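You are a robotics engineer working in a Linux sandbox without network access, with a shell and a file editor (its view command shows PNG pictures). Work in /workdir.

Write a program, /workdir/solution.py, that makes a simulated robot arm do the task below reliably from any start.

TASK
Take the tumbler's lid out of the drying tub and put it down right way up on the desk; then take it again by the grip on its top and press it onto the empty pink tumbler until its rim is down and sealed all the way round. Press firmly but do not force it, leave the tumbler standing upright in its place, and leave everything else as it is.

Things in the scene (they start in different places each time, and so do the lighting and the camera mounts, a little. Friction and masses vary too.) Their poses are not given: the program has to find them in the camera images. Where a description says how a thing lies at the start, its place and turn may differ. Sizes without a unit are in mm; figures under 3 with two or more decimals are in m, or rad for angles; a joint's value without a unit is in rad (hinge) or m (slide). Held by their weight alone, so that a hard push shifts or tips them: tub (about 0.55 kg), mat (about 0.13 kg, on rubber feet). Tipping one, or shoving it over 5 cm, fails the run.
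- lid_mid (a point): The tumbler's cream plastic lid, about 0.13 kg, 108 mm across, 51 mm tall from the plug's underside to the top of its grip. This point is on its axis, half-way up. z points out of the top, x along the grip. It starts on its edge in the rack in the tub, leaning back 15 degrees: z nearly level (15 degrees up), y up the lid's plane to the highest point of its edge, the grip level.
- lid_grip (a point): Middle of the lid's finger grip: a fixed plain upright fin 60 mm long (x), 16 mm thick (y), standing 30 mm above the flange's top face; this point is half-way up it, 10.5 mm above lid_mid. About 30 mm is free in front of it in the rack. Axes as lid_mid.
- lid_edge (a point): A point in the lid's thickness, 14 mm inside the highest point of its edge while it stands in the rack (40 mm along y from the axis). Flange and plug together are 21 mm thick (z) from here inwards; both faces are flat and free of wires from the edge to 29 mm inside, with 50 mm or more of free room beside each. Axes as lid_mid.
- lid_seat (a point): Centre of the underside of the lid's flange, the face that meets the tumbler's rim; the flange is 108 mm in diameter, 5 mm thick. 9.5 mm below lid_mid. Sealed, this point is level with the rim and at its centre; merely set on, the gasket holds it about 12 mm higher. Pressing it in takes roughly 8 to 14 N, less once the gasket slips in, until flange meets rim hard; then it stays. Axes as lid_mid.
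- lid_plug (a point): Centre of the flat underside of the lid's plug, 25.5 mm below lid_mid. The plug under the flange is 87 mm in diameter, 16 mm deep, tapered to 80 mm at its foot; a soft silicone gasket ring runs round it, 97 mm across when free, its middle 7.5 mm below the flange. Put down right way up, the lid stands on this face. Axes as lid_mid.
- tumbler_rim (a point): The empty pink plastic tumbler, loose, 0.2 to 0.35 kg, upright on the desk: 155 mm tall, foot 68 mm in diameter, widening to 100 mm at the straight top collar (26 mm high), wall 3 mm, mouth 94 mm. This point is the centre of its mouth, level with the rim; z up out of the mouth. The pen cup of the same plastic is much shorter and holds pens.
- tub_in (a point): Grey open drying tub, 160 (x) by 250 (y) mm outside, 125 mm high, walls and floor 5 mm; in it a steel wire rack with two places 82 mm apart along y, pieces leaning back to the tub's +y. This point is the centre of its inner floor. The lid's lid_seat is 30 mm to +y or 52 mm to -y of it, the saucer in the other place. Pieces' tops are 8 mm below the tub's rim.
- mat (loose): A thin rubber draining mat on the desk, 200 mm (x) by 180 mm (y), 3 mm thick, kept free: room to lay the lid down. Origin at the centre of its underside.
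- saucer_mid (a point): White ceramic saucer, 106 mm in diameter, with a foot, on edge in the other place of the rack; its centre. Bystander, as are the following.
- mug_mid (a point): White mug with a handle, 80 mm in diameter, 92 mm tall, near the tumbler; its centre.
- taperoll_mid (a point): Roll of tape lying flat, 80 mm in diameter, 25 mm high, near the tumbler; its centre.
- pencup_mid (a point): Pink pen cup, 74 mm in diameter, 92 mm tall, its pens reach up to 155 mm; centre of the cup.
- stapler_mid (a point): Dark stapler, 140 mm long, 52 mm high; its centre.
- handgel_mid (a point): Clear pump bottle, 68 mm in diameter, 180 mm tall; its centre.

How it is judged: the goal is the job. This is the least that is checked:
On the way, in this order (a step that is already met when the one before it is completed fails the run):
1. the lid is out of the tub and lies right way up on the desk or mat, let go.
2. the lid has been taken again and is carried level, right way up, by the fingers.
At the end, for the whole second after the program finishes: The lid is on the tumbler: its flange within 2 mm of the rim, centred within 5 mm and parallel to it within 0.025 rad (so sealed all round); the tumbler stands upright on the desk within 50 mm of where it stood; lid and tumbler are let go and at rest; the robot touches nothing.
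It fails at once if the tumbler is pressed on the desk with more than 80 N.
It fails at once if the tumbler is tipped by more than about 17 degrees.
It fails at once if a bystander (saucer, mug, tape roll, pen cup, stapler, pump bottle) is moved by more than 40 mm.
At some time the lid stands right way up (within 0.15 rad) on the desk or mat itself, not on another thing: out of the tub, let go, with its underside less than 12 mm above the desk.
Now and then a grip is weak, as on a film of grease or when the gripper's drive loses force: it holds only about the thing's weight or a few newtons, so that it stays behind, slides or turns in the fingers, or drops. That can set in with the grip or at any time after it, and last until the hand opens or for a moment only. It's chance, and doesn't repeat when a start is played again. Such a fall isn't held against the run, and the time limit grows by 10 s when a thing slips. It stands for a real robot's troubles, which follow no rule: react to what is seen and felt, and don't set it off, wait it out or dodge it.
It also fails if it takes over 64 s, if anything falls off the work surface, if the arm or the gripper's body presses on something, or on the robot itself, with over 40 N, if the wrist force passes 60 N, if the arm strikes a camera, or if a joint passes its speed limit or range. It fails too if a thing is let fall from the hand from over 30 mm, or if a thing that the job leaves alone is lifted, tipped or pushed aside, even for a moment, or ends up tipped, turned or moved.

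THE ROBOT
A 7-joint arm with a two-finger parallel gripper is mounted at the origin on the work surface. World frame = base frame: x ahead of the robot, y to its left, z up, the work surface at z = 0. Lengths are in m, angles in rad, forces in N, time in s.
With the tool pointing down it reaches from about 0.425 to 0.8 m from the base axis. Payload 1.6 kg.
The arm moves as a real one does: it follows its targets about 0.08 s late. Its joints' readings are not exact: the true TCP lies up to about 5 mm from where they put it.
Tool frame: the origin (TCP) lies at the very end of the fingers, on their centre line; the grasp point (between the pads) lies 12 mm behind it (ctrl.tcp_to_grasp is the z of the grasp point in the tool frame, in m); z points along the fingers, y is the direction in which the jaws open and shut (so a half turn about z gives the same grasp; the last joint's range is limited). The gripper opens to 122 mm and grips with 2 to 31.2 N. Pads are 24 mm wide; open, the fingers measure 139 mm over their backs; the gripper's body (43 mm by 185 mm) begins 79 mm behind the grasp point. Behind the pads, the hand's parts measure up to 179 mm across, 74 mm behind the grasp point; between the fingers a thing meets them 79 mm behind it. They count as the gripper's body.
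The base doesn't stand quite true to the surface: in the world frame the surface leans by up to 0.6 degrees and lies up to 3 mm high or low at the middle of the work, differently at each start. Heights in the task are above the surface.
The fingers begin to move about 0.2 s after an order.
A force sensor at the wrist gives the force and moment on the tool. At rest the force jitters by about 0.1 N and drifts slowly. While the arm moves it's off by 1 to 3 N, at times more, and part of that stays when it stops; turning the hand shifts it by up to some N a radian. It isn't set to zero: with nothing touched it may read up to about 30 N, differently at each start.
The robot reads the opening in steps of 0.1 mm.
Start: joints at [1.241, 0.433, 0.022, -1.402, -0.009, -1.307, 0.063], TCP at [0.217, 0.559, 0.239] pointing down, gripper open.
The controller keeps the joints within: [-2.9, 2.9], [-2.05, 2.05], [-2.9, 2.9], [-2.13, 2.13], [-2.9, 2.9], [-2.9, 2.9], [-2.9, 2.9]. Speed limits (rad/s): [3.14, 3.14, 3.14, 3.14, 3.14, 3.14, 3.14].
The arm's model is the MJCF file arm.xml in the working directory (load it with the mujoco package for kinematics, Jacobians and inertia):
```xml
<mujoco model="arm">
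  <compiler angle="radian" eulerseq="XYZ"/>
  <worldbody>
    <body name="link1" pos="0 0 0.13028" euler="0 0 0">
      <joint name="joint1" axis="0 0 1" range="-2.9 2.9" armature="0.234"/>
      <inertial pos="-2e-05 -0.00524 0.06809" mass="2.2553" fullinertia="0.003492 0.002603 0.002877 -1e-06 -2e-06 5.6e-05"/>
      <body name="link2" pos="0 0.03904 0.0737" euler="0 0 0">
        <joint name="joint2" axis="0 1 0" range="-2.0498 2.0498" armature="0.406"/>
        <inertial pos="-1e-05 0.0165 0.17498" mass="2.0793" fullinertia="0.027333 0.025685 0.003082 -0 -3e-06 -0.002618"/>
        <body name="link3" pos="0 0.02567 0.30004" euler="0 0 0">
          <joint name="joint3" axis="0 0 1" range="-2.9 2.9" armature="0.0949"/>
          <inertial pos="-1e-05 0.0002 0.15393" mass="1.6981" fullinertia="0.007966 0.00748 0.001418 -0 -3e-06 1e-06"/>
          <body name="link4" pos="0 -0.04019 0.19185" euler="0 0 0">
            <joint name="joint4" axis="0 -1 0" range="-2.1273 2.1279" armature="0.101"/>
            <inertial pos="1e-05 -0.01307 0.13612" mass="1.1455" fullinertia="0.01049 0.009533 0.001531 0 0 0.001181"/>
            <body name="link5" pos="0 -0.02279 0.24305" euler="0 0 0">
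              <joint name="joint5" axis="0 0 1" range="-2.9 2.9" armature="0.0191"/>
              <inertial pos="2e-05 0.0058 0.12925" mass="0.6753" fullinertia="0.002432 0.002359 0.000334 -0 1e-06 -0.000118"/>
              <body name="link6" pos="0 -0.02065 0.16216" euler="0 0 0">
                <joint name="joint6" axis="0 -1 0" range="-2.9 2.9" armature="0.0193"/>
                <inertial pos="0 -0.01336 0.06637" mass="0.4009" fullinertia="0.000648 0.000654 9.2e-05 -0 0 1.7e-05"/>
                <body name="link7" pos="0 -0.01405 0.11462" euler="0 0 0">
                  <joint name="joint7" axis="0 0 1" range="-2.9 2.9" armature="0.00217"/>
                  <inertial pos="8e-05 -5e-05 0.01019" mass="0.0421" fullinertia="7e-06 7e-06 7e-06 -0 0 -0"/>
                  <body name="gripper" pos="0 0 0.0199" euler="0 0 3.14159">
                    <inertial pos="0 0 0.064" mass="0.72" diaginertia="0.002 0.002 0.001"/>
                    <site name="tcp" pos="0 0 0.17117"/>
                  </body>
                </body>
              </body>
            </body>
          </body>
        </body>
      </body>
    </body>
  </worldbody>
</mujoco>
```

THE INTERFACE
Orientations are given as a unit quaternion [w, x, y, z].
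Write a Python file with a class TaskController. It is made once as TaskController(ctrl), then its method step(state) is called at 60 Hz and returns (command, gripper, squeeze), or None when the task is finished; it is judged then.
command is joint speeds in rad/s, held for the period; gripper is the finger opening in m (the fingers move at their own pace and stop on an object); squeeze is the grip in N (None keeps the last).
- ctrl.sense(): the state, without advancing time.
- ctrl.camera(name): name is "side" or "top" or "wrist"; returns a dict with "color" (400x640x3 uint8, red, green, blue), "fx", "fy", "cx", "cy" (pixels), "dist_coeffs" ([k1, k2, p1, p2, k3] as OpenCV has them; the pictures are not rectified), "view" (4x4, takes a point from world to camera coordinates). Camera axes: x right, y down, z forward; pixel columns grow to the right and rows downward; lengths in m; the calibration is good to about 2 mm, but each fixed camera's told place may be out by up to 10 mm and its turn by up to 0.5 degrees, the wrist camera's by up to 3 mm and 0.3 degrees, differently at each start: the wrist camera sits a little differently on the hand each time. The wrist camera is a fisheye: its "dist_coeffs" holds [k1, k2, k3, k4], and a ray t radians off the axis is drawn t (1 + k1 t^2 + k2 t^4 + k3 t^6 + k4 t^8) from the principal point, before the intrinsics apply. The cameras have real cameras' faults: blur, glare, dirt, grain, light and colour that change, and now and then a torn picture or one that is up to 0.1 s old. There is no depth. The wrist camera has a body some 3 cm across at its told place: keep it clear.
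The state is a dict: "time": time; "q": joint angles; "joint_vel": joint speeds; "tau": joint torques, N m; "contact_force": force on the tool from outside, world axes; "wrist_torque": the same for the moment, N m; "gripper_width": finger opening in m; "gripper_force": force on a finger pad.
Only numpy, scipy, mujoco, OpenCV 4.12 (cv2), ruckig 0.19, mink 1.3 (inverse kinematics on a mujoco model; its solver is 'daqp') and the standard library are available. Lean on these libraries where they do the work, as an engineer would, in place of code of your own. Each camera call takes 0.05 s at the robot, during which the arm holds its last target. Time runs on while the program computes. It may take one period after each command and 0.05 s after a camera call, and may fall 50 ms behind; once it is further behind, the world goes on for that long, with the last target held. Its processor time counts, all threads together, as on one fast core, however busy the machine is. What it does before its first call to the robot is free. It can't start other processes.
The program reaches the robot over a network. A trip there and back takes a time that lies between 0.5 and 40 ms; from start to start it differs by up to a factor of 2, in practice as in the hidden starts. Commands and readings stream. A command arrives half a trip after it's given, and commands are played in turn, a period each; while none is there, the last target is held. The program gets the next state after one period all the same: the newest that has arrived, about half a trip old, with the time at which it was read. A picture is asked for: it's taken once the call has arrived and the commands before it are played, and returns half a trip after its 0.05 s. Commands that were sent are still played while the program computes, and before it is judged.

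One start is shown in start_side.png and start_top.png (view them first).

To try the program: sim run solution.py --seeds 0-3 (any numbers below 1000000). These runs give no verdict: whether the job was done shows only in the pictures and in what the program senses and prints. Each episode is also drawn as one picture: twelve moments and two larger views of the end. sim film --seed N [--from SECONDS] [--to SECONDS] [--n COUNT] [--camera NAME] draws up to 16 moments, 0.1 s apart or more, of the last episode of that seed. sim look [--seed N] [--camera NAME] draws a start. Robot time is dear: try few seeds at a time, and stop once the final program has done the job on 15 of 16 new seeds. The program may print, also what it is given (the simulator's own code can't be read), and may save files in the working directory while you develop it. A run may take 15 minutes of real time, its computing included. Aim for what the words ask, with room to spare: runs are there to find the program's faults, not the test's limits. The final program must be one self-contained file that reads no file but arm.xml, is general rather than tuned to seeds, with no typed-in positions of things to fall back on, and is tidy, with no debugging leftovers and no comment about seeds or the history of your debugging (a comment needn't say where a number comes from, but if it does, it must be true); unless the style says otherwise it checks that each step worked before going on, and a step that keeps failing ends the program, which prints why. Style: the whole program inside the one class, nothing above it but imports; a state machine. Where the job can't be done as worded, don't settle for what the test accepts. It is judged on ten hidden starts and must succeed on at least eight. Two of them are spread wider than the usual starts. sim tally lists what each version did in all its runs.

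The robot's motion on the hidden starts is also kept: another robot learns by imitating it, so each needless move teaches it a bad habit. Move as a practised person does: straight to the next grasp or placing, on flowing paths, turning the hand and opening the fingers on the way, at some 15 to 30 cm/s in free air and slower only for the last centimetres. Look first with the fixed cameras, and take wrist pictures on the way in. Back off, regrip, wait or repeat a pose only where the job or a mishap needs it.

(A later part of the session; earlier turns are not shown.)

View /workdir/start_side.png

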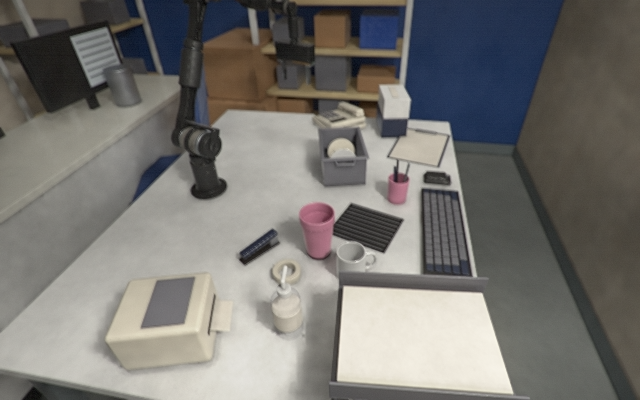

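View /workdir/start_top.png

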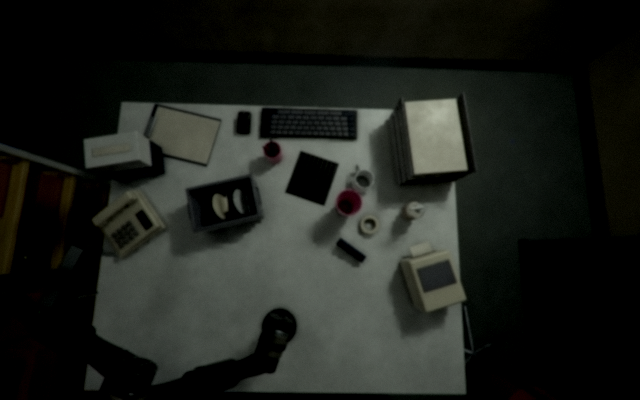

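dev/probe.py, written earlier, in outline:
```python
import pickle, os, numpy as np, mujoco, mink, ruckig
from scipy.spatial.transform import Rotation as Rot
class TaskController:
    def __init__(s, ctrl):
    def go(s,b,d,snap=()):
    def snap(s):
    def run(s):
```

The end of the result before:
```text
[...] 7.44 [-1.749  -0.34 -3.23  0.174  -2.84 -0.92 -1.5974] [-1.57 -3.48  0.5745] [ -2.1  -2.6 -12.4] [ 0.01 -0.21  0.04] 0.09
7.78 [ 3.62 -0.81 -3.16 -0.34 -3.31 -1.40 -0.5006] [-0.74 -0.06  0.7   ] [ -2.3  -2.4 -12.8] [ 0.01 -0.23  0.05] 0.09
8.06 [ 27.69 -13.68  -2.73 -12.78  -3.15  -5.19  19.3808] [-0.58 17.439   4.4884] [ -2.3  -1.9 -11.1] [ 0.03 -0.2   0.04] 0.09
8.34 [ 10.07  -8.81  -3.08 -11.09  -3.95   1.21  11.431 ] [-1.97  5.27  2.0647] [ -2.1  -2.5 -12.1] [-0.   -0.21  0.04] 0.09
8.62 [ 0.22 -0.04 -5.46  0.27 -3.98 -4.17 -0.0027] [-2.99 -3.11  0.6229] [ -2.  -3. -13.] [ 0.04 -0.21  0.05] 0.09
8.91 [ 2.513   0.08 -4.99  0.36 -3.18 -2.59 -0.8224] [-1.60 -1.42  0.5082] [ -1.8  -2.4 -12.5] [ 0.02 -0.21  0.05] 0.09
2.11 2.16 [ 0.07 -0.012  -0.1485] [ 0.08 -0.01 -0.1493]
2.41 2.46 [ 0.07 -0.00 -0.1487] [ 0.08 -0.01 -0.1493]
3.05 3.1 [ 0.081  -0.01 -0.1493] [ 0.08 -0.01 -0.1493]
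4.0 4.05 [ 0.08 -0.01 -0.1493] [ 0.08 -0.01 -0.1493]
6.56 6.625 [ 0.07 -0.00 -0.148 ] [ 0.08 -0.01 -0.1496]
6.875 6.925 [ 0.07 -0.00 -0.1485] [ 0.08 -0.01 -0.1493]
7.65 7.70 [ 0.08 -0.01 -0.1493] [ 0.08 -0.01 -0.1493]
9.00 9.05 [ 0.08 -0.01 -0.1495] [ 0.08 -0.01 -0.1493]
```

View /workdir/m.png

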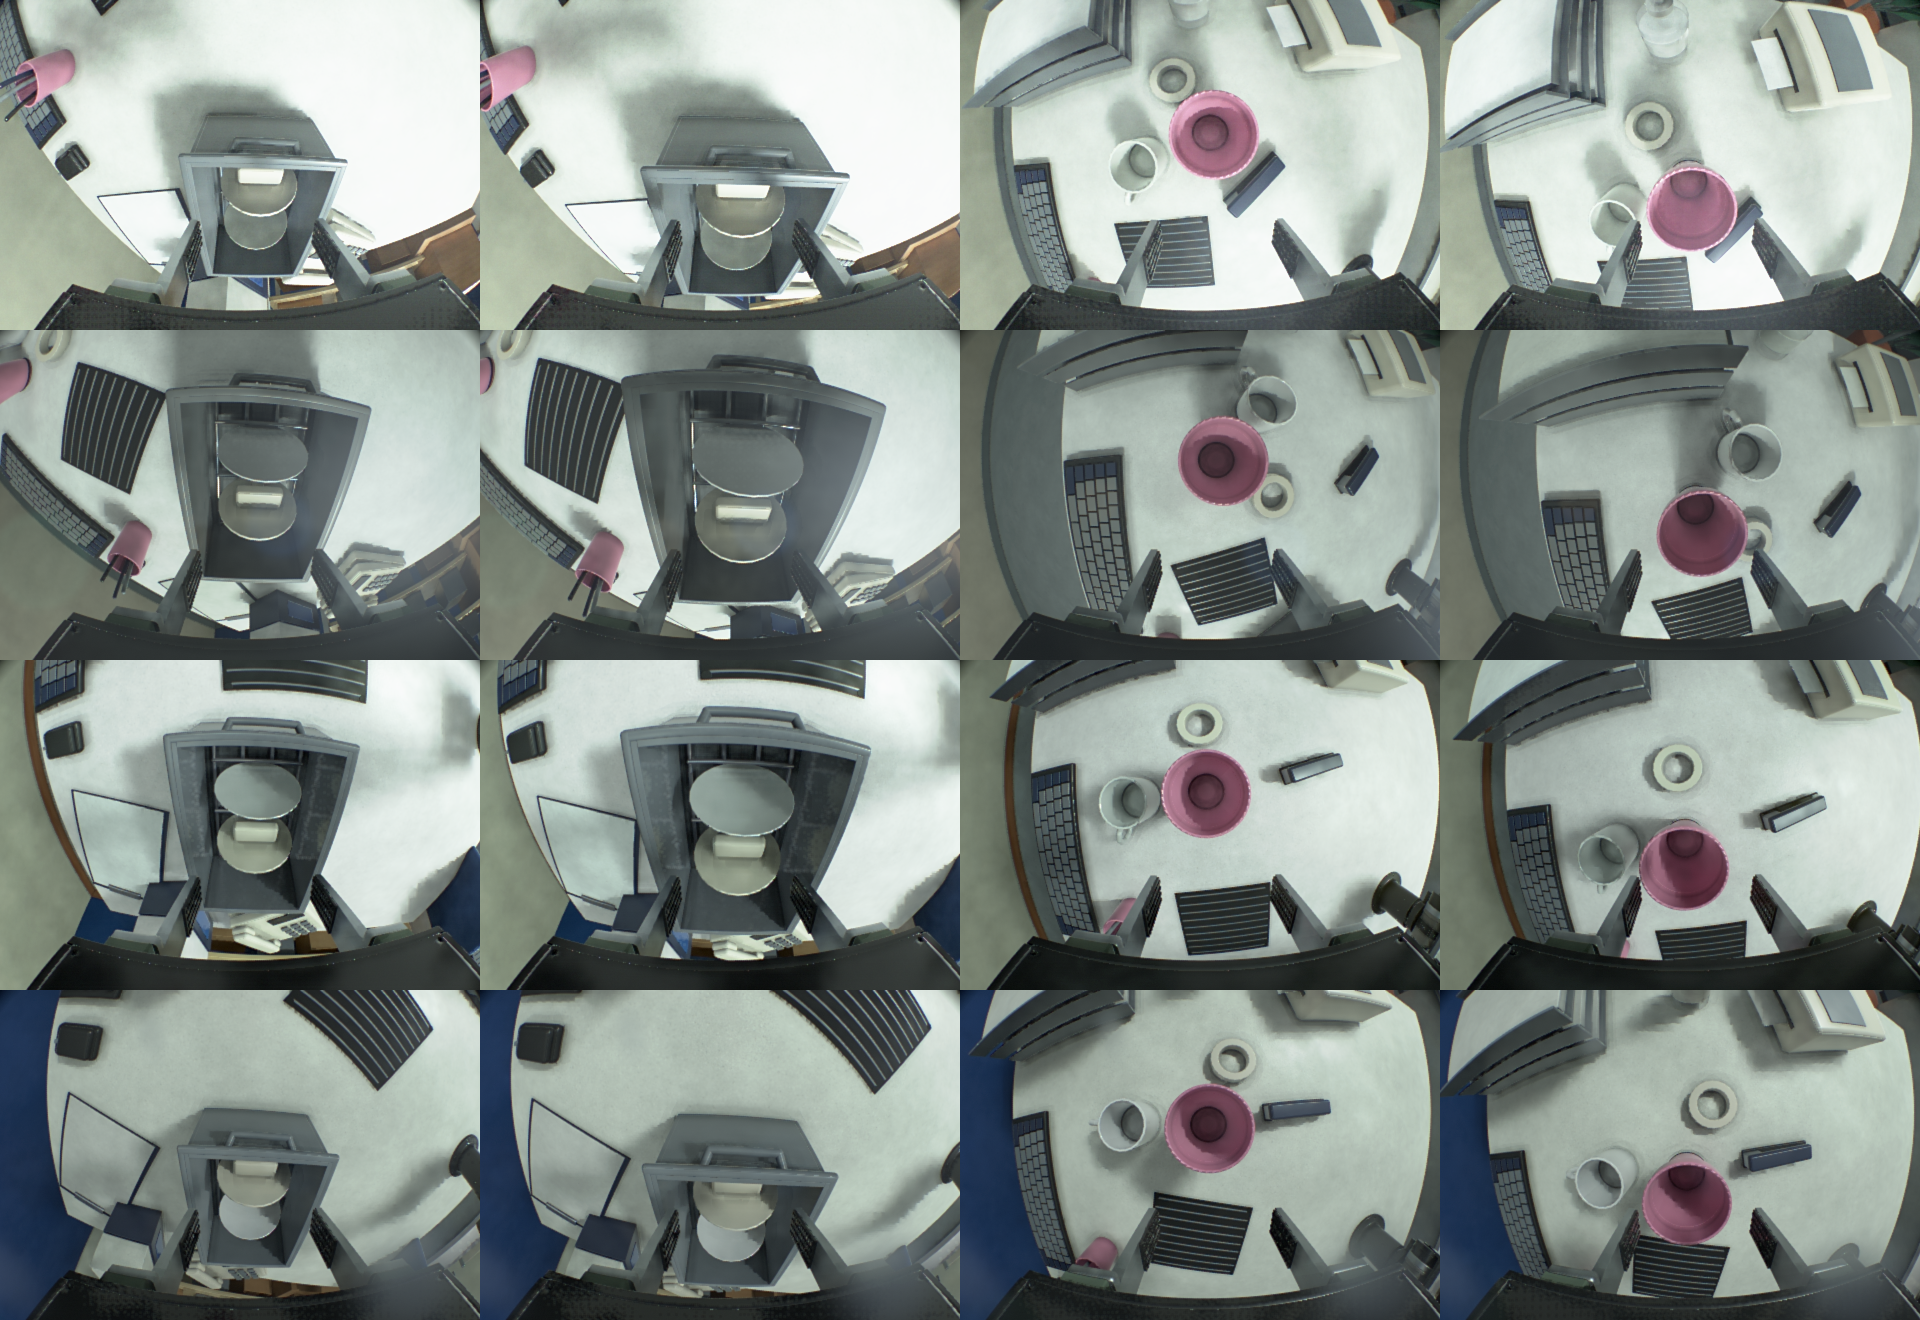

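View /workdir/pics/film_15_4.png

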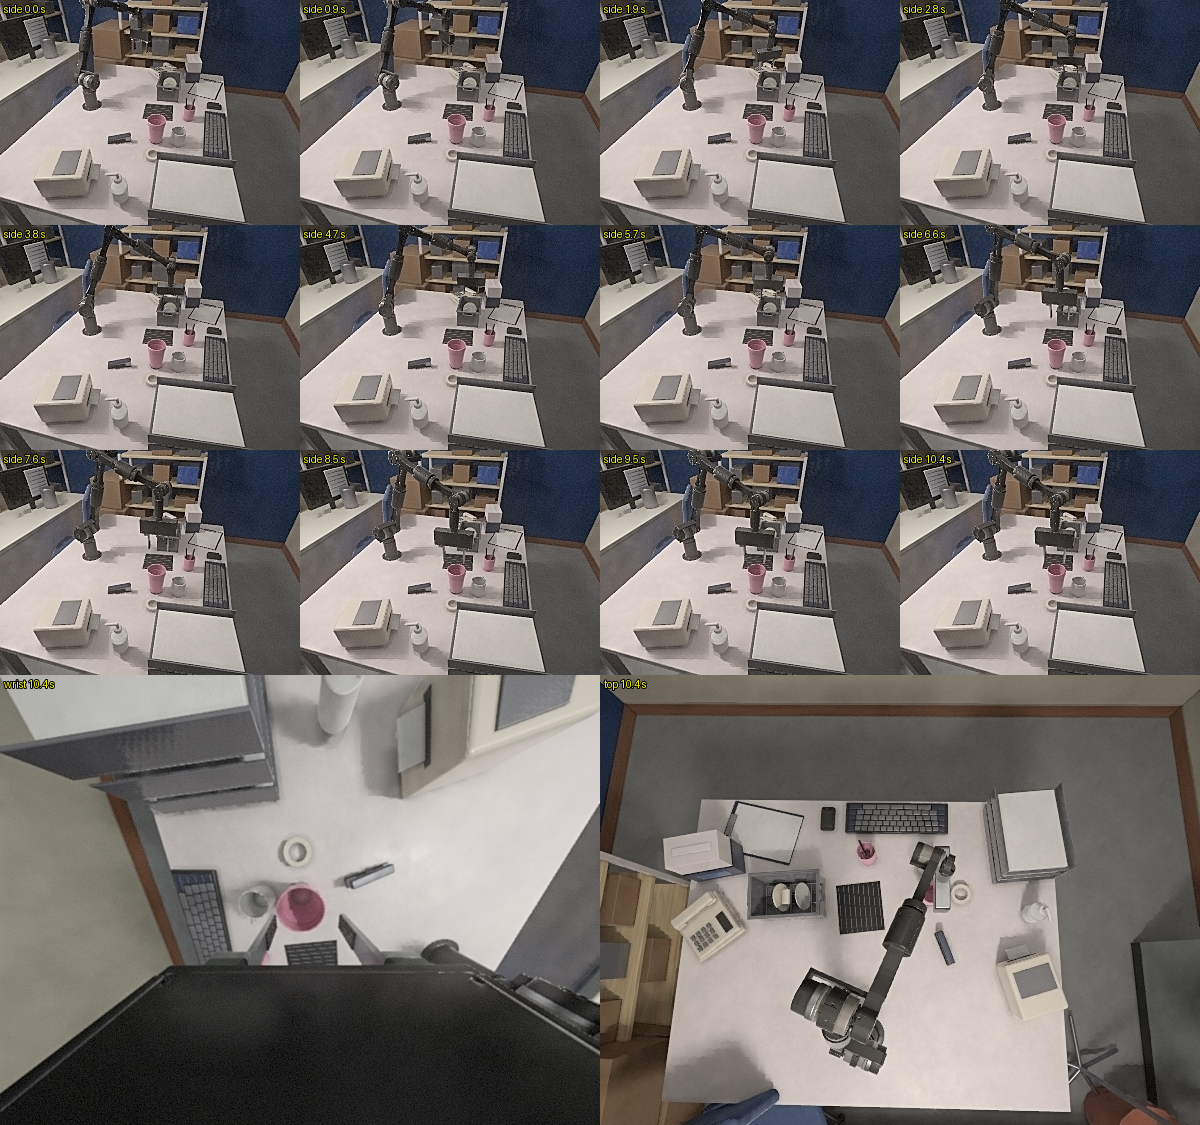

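```bash
cd /workdir; cat > dev/v3.py <<'E'
import pickle,cv2,numpy as np
o=[];o2=[]
for k,(y,x) in zip((0,2,4,8),((200,340),(160,340),(170,335),(200,335))):
    log,P=pickle.load(open(f'data/probe{k}.pkl','rb'))
    o.append(cv2.resize(P[3]['color'][y-80:y+80,x-80:x+80,::-1],None,fx=3,fy=3,interpolation=cv2.INTER_CUBIC))
    o2.append(cv2.resize(P[6]['color'][50:210,250:410,::-1],None,fx=3,fy=3,interpolation=cv2.INTER_CUBIC))
cv2.imwrite('m.png',np.vstack([np.hstack(o),np.hstack(o2)]))
E
python dev/v3.py
```

View /workdir/m.png

View /workdir/pics/part_0_4.png

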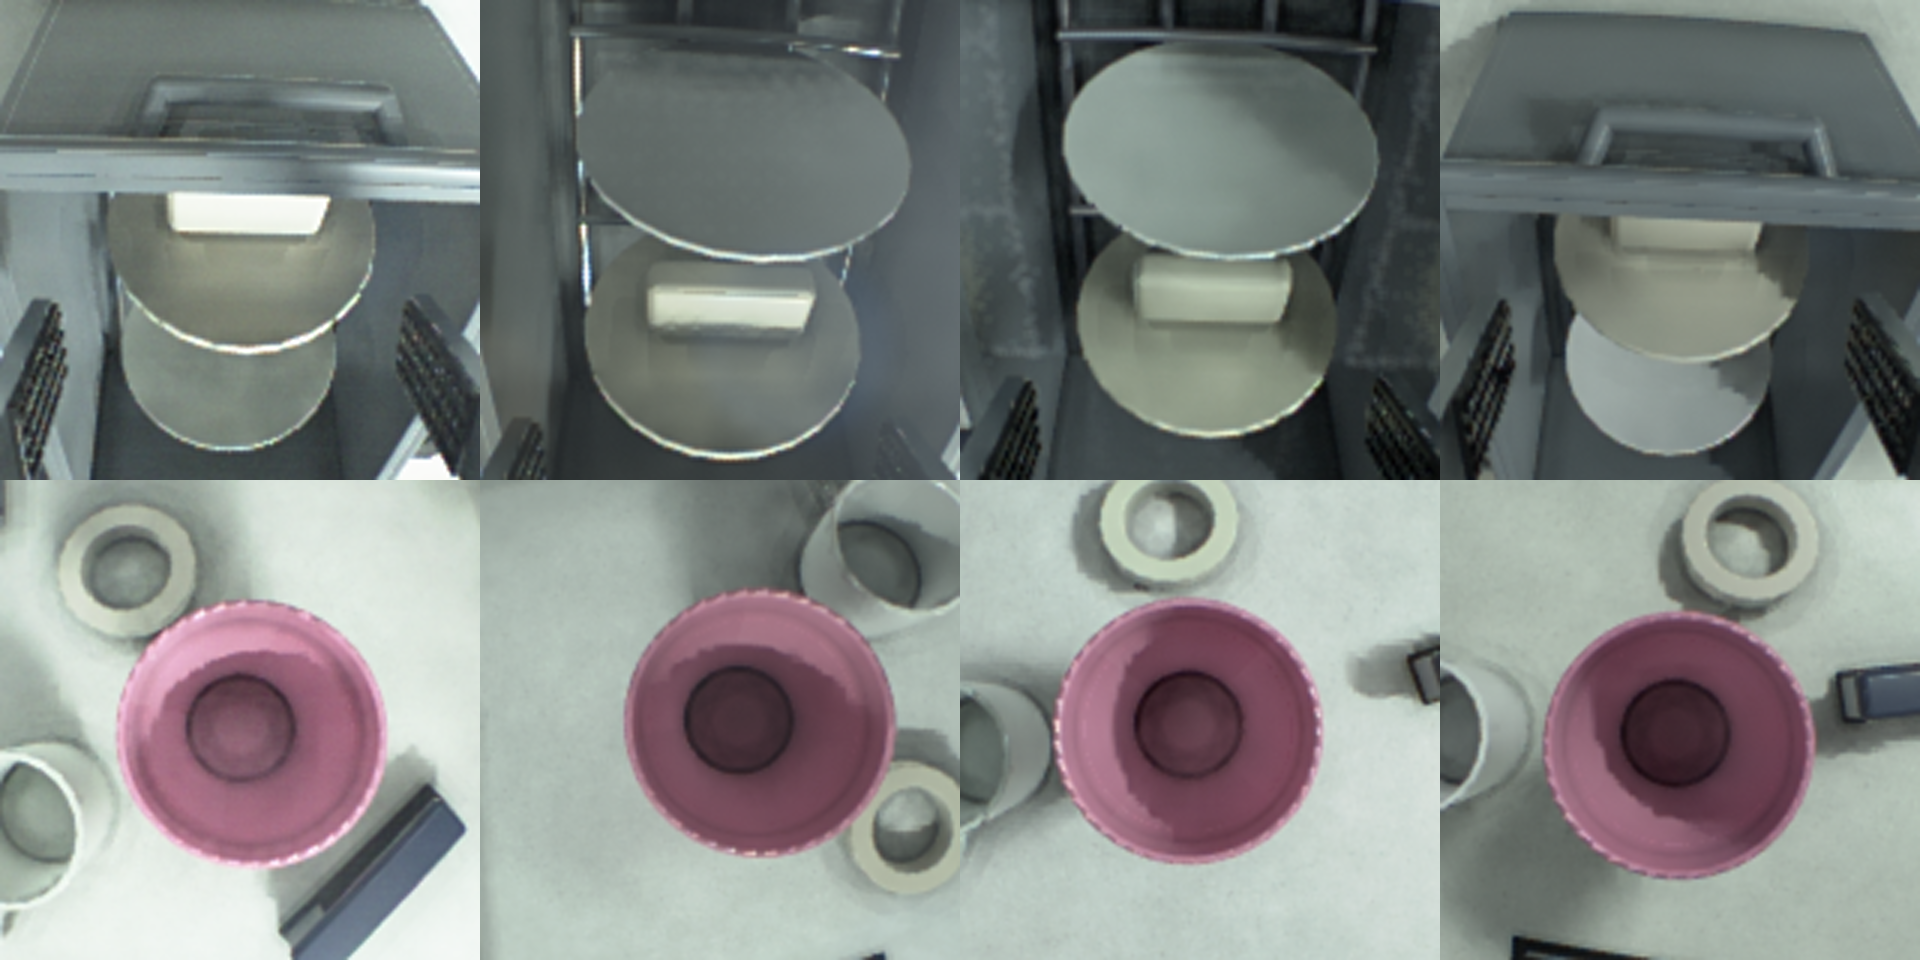

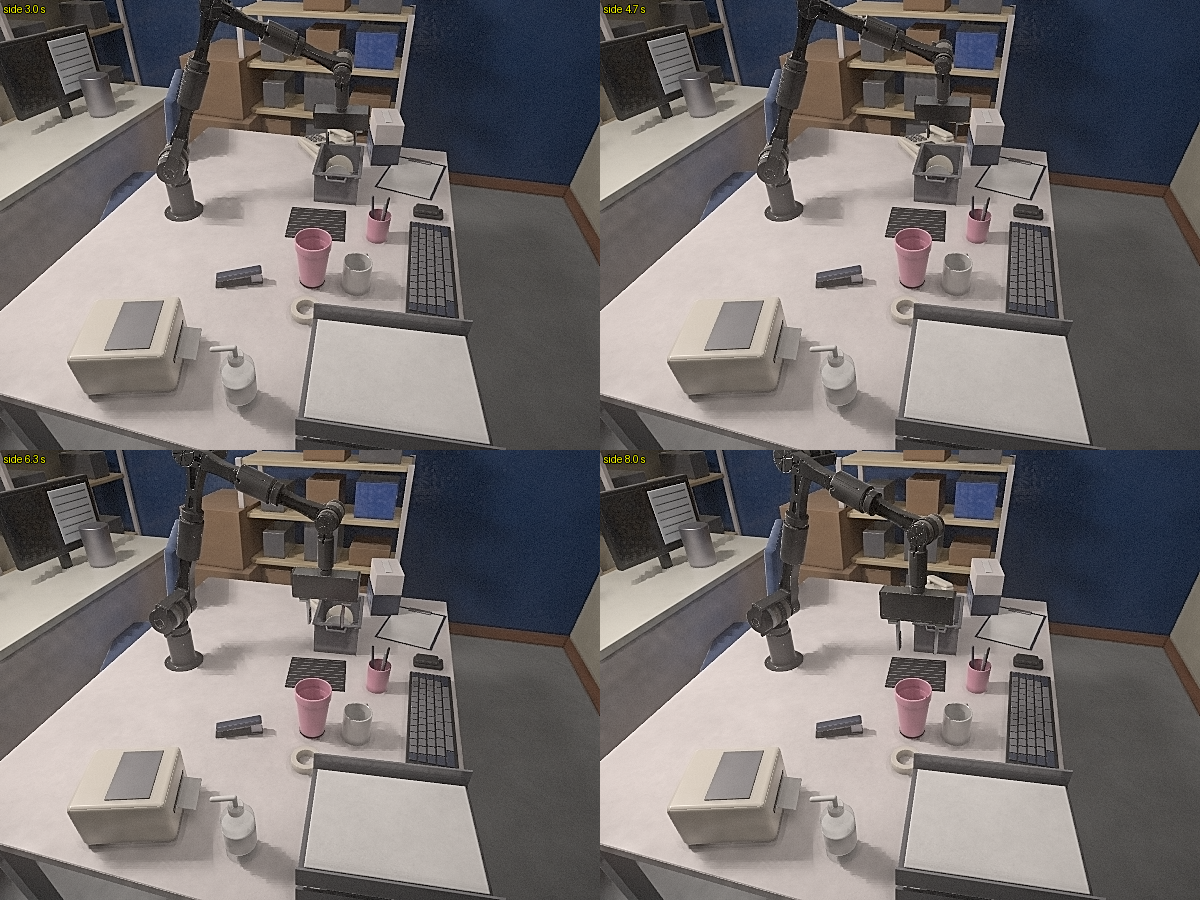

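```bash
cd /workdir; cat > dev/vis.py <<'E'
import cv2, numpy as np
from scipy.spatial.transform import Rotation
from scipy.ndimage import gaussian_filter1d, maximum_filter1d
class V:
    def __init__(self):
        self.scatter=np.random.default_rng(0).standard_normal((1500,6)).astype(np.float32);self.scatter[0]=0
    @staticmethod
    def _frame(xyz=(0,0,0), yaw=0., pitch=0., roll=0.):
        T=np.eye(4);T[:3,:3]=Rotation.from_euler('ZYX',[yaw,pitch,roll]).as_matrix();T[:3,3]=xyz;return T
    @staticmethod
    def _apply(T,p): return p@T[:3,:3].T+T[:3,3]
    def _project(self,pic,points):
        local=self._apply(pic['view'],points.reshape(-1,3))
        local[:,2]=np.maximum(local[:,2],1e-3)
        K=np.array([[pic['fx'],0,pic['cx']],[0,pic['fy'],pic['cy']],[0,0,1]])
        lens=cv2.fisheye if len(pic['dist_coeffs'])==4 else cv2
        px=lens.projectPoints(local[:,None],np.zeros(3),np.zeros(3),K,np.asarray(pic['dist_coeffs'],float))[0]
        return px.reshape(points.shape[:-1]+(2,))
    @staticmethod
    def _ring(r,z,n=48):
        a=np.linspace(0,2*np.pi,n,endpoint=False);c,s=np.cos(a),np.sin(a)
        return np.c_[r*c,r*s,z+0*a,-s,c,0*a]
    @staticmethod
    def _line(a,b,n):
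        a,b=np.array(a,float),np.array(b,float)
        return np.c_[a+(b-a)*np.linspace(.12,.88,n)[:,None],np.tile((b-a)/np.linalg.norm(b-a),(n,1))]
    def _flange(self,eye,r=.054,n=56):
        e=self._ring(r,0,n)
        near=e[:,:2]@eye[:2]>r*r
        e[:,2]=np.where(near==(eye[2]>0),0,.005)
        return e
    def _fin(self,eye):
        x,y,lo,hi=.0295,.0075,.005,.0345
        sx,sy=np.sign(eye[0]),np.sign(eye[1])
        L=[self._line((-x,s*y,hi),(x,s*y,hi),8) for s in(-1,1)]+[self._line((s*x,-y,hi),(s*x,y,hi),3) for s in(-1,1)]
        if abs(eye[1])>y: L+=[self._line((-x,sy*.008,lo),(x,sy*.008,lo),8)]+[self._line((s*x,sy*y,lo),(s*x,sy*y,hi),5) for s in(-1,1)]
        return np.vstack(L)
    def _lid(self,eye): return np.vstack([self._flange(eye),self._fin(eye)])
    def _rim(self,eye): return self._ring(.05,0,64)
    def _slot(self,y): return self._frame((0,y,.0635),0,0,np.radians(75))
    def _rack(self,eye):
        E=[]
        c=np.array([(-1,-1),(1,-1),(1,1),(-1,1)])*(.075,.12)
        for a,b in zip(c,np.roll(c,-1,0)): E.append(self._line((*a,.125),(*b,.125),16))
        for y in(.03,-.052):
            T=self._slot(y);e=self._ring(.0535,.002,40);e=e[e[:,1]>-.01]
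            E.append(np.c_[self._apply(T,e[:,:3]),e[:,3:]@T[:3,:3].T])
        return np.vstack(E)
    def _profiles(self,pic,px,normal,reach,tint):
        along=normal[:,::-1]*(1,-1)
        s=np.arange(-reach-1,reach+2)
        g=(px[:,None,None]+s[:,None,None]*normal[:,None,None]+np.array([-1.5,0,1.5])[:,None]*along[:,None,None]).astype(np.float32)
        rgb=cv2.remap(pic['rgb'],g.reshape(len(px),-1,2),None,cv2.INTER_LINEAR,borderMode=cv2.BORDER_REPLICATE).reshape(len(px),-1,3,3).mean(2)
        level=rgb.mean((1,2),keepdims=True)+10
        d=(rgb[:,2:]-rgb[:,:-2])/level
        if tint=='pink':
            c=rgb/(rgb.mean(2,keepdims=True)+10);c=c[...,0]-c[...,1]
            return np.maximum(c[:,:-2]-c[:,2:],0)
        m=d.mean(2)
        return np.sqrt(m**2+3*((d-m[...,None])**2).sum(2))
    def _fit(self,pic,shape,pose,spread,pivot=None,tint=None,keep=None):
        pivot=self._frame(pose[:3,3]) if pivot is None else pivot
        spread=np.asarray(spread,float);local=np.linalg.inv(pivot)@pose
        eye=np.linalg.inv(pic['view'])[:3,3]
        def placed(u):
            d=u*spread;return pivot@self._frame(d[:3],d[5],d[4],d[3])@local
        u=np.zeros(6)
        for scale in(1,.5,.2,0,0,0):
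            T=placed(u);e=shape(self._apply(np.linalg.inv(T),eye))
            if keep: e=e[keep(self._apply(T,e[:,:3]))]
            P=[self._apply(T,e[:,:3]),self._apply(T,e[:,:3]+1e-3*e[:,3:])]+[self._apply(placed(u+.01*k),e[:,:3]) for k in np.eye(6)]
            px=self._project(pic,np.array(P));t=px[1]-px[0];t/=np.linalg.norm(t,axis=1,keepdims=True)+1e-9
            n=t[:,::-1]*(-1,1)
            J=((px[2:]-px[0])*n).sum(2).T/.01
            sd=np.sqrt((J**2).sum(1).mean())*scale
            reach=int(min(2.5*sd,45))+4
            g=self._profiles(pic,px[0],n,reach,tint);S=g/(g+.12)
            rows=np.arange(len(e))
            if scale:
                w=max(sd/6,.5);S=gaussian_filter1d(maximum_filter1d(S,2*int(w)+1,axis=1),w,axis=1)
                Z=self.scatter*scale;ix=np.clip(np.rint(Z@J.T.astype(np.float32)).astype(int)+reach,0,2*reach)
                sc=S[rows,ix].mean(1)-.003*((u+Z)**2).sum(1)
                u=u+Z[sc.argmax()]
            else:
                k=1+(g*np.exp(-(np.arange(-reach,reach+1)/3.)**2))[:,1:-1].argmax(1)
                a,b,c=g[rows,k-1],g[rows,k],g[rows,k+1]
                r=k-reach+np.clip(.5*(a-c)/np.minimum(a-2*b+c,-1e-6),-1,1)
                w=S[rows,k]**2/(1+(r/1.)**2)
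                u=u+np.linalg.solve(J.T@(J*w[:,None])+np.eye(6),J.T@(w*r)-u)
                hit=S[rows,k]*np.exp(-(r/1.5)**2)
            yield
        self.dbg=(px[0],hit)
        return placed(u),hit.mean()
def run(g):
    try:
        while 1: next(g)
    except StopIteration as e: return e.value
E
cat > dev/t1.py <<'E'
import sys;sys.path.insert(0,'dev')
from vis import *;import pickle,time
from probe import T
np.set_printoptions(precision=1,suppress=True,linewidth=170)
v=V();rows=[]
def draw(im,col):
    for p,h in zip(*v.dbg): cv2.circle(im,tuple(((p+.5)*2*4-2).astype(int)),5,col if h>.25 else(0,0,255),-1,shift=2)
def show(T): return np.r_[T[:3,3]*1e3,Rotation.from_matrix(T[:3,:3]).as_euler('ZYX',degrees=True)]
for k in T:
    log,P=pickle.load(open(f'data/probe{k}.pkl','rb'));x,y,a,o,tx,ty=T[k];row=[]
    for i,p in enumerate(P):
        p['rgb']=p['color'].astype(np.float32);im=cv2.resize(p['color'][...,::-1],None,fx=2,fy=2)
        t=time.process_time()
        if i<4:
            tub,s=run(v._fit(p,v._rack,v._frame((x,y,0),a),[.01,.01,.003,0,0,.05]));draw(im,(0,255,0))
            out=[]
            for oo in (o,-.022-o):
              lid,s2=run(v._fit(p,v._lid,tub@v._slot(oo),[.003,.003,.003,.02,.02,.02],keep=lambda p:p[:,2]>.045));out.append(s2)
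              if oo==o: draw(im,(255,255,0));L=lid
            print(k,i,show(tub)[:4],round(s,2),show(np.linalg.inv(tub)@L),np.round(out,2).tolist(),round(time.process_time()-t,3))
        else:
            r,s=run(v._fit(p,v._rim,v._frame((tx,ty,.155)),[.012,.012,.004,0,0,0],tint='pink'));draw(im,(0,255,0))
            print(k,i,show(r)[:3],round(s,2))
        if i in(1,2,3,7):row.append(im[130:630,440:900])
    rows.append(np.hstack(row))
cv2.imwrite('m.png',np.vstack(rows))
E
python dev/t1.py
```

View /workdir/m.png

```text
0 0 [511.6 375.1   1.  -21. ] 0.6 [  1.8 -54.7  67.4  -0.5  -0.4  75.1] [0.61, 0.38] 0.039
0 1 [512.5 375.5   1.  -21.2] 0.61 [  0.8 -54.5  66.2  -0.4  -0.4  75.2] [0.57, 0.46] 0.04
0 2 [512.7 375.9   0.8 -21. ] 0.64 [ -0.1 -53.1  62.6  -0.2  -0.2  75.8] [0.56, 0.47] 0.036
0 3 [512.2 375.5   1.2 -21.1] 0.66 [  0.1 -51.5  64.    0.2   0.1  74.2] [0.56, 0.45] 0.034
0 4 [ 441.1 -360.7  150.1] 0.59
0 5 [ 441.5 -359.8  150.2] 0.56
0 6 [ 442.  -358.6  150.4] 0.54
0 7 [ 441.7 -359.3  153.7] 0.5
2 0 [440.1 188.6  -2.1 -41.7] 0.61 [-0.3 31.3 62.6 -0.3 -0.1 75.2] [0.55, 0.44] 0.037
2 1 [440.8 188.9  -2.1 -41.8] 0.64 [-0.4 31.3 62.8 -0.1 -0.1 75. ] [0.56, 0.46] 0.035
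2 2 [441.  189.2  -2.4 -41.6] 0.67 [-0.1 29.2 64.4  0.2 -0.6 75.2] [0.55, 0.49] 0.034
2 3 [440.9 189.2  -2.5 -41.7] 0.6 [-0.2 31.3 63.4  0.2 -0.2 74.9] [0.6, 0.49] 0.037
2 4 [ 622.  -300.4  146.1] 0.59
2 5 [ 621.3 -298.9  147.7] 0.63
2 6 [ 621.4 -298.6  147.5] 0.68
2 7 [ 622.4 -298.9  147.6] 0.66
4 0 [510.9 308.9  -4.8   3.8] 0.61 [-0.5 30.9 62.2 -0.  -0.3 74.9] [0.54, 0.5] 0.029
4 1 [510.9 309.6  -5.1   3.7] 0.66 [-0.3 28.4 63.7  0.1 -0.2 74.9] [0.59, 0.53] 0.029
4 2 [510.7 309.8  -5.2   4. ] 0.66 [-0.1 29.2 63.6 -0.1 -0.2 75. ] [0.63, 0.47] 0.027
4 3 [510.6 309.5  -4.7   4. ] 0.6 [-0.  30.7 62.6  0.2  0.1 75. ] [0.6, 0.43] 0.028
4 4 [ 530.2 -239.8  149.1] 0.57
4 5 [ 530.6 -239.2  150.3] 0.64
4 6 [ 530.5 -238.8  150. ] 0.67
4 7 [ 530.9 -239.3  150. ] 0.64
8 0 [484.7 324.6  -3.1  22.3] 0.55 [  0.1 -53.7  62.9  -0.1  -0.1  74.7] [0.52, 0.38] 0.03
8 1 [484.7 325.2  -3.7  22.1] 0.62 [ -0.2 -52.3  62.8   0.   -0.1  75.1] [0.51, 0.44] 0.028
8 2 [484.5 325.4  -3.8  22.2] 0.62 [ -0.1 -53.8  63.8   0.1  -0.1  75.5] [0.5, 0.43] 0.029
8 3 [484.8 325.   -3.5  22.2] 0.57 [  0.  -48.7  62.    0.4  -0.1  74.3] [0.46, 0.43] 0.026
8 4 [ 444.4 -261.2  149.7] 0.55
8 5 [ 445.2 -261.1  151.3] 0.62
8 6 [ 445.7 -260.6  150.9] 0.66
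8 7 [ 447.  -261.   151.9] 0.63
```

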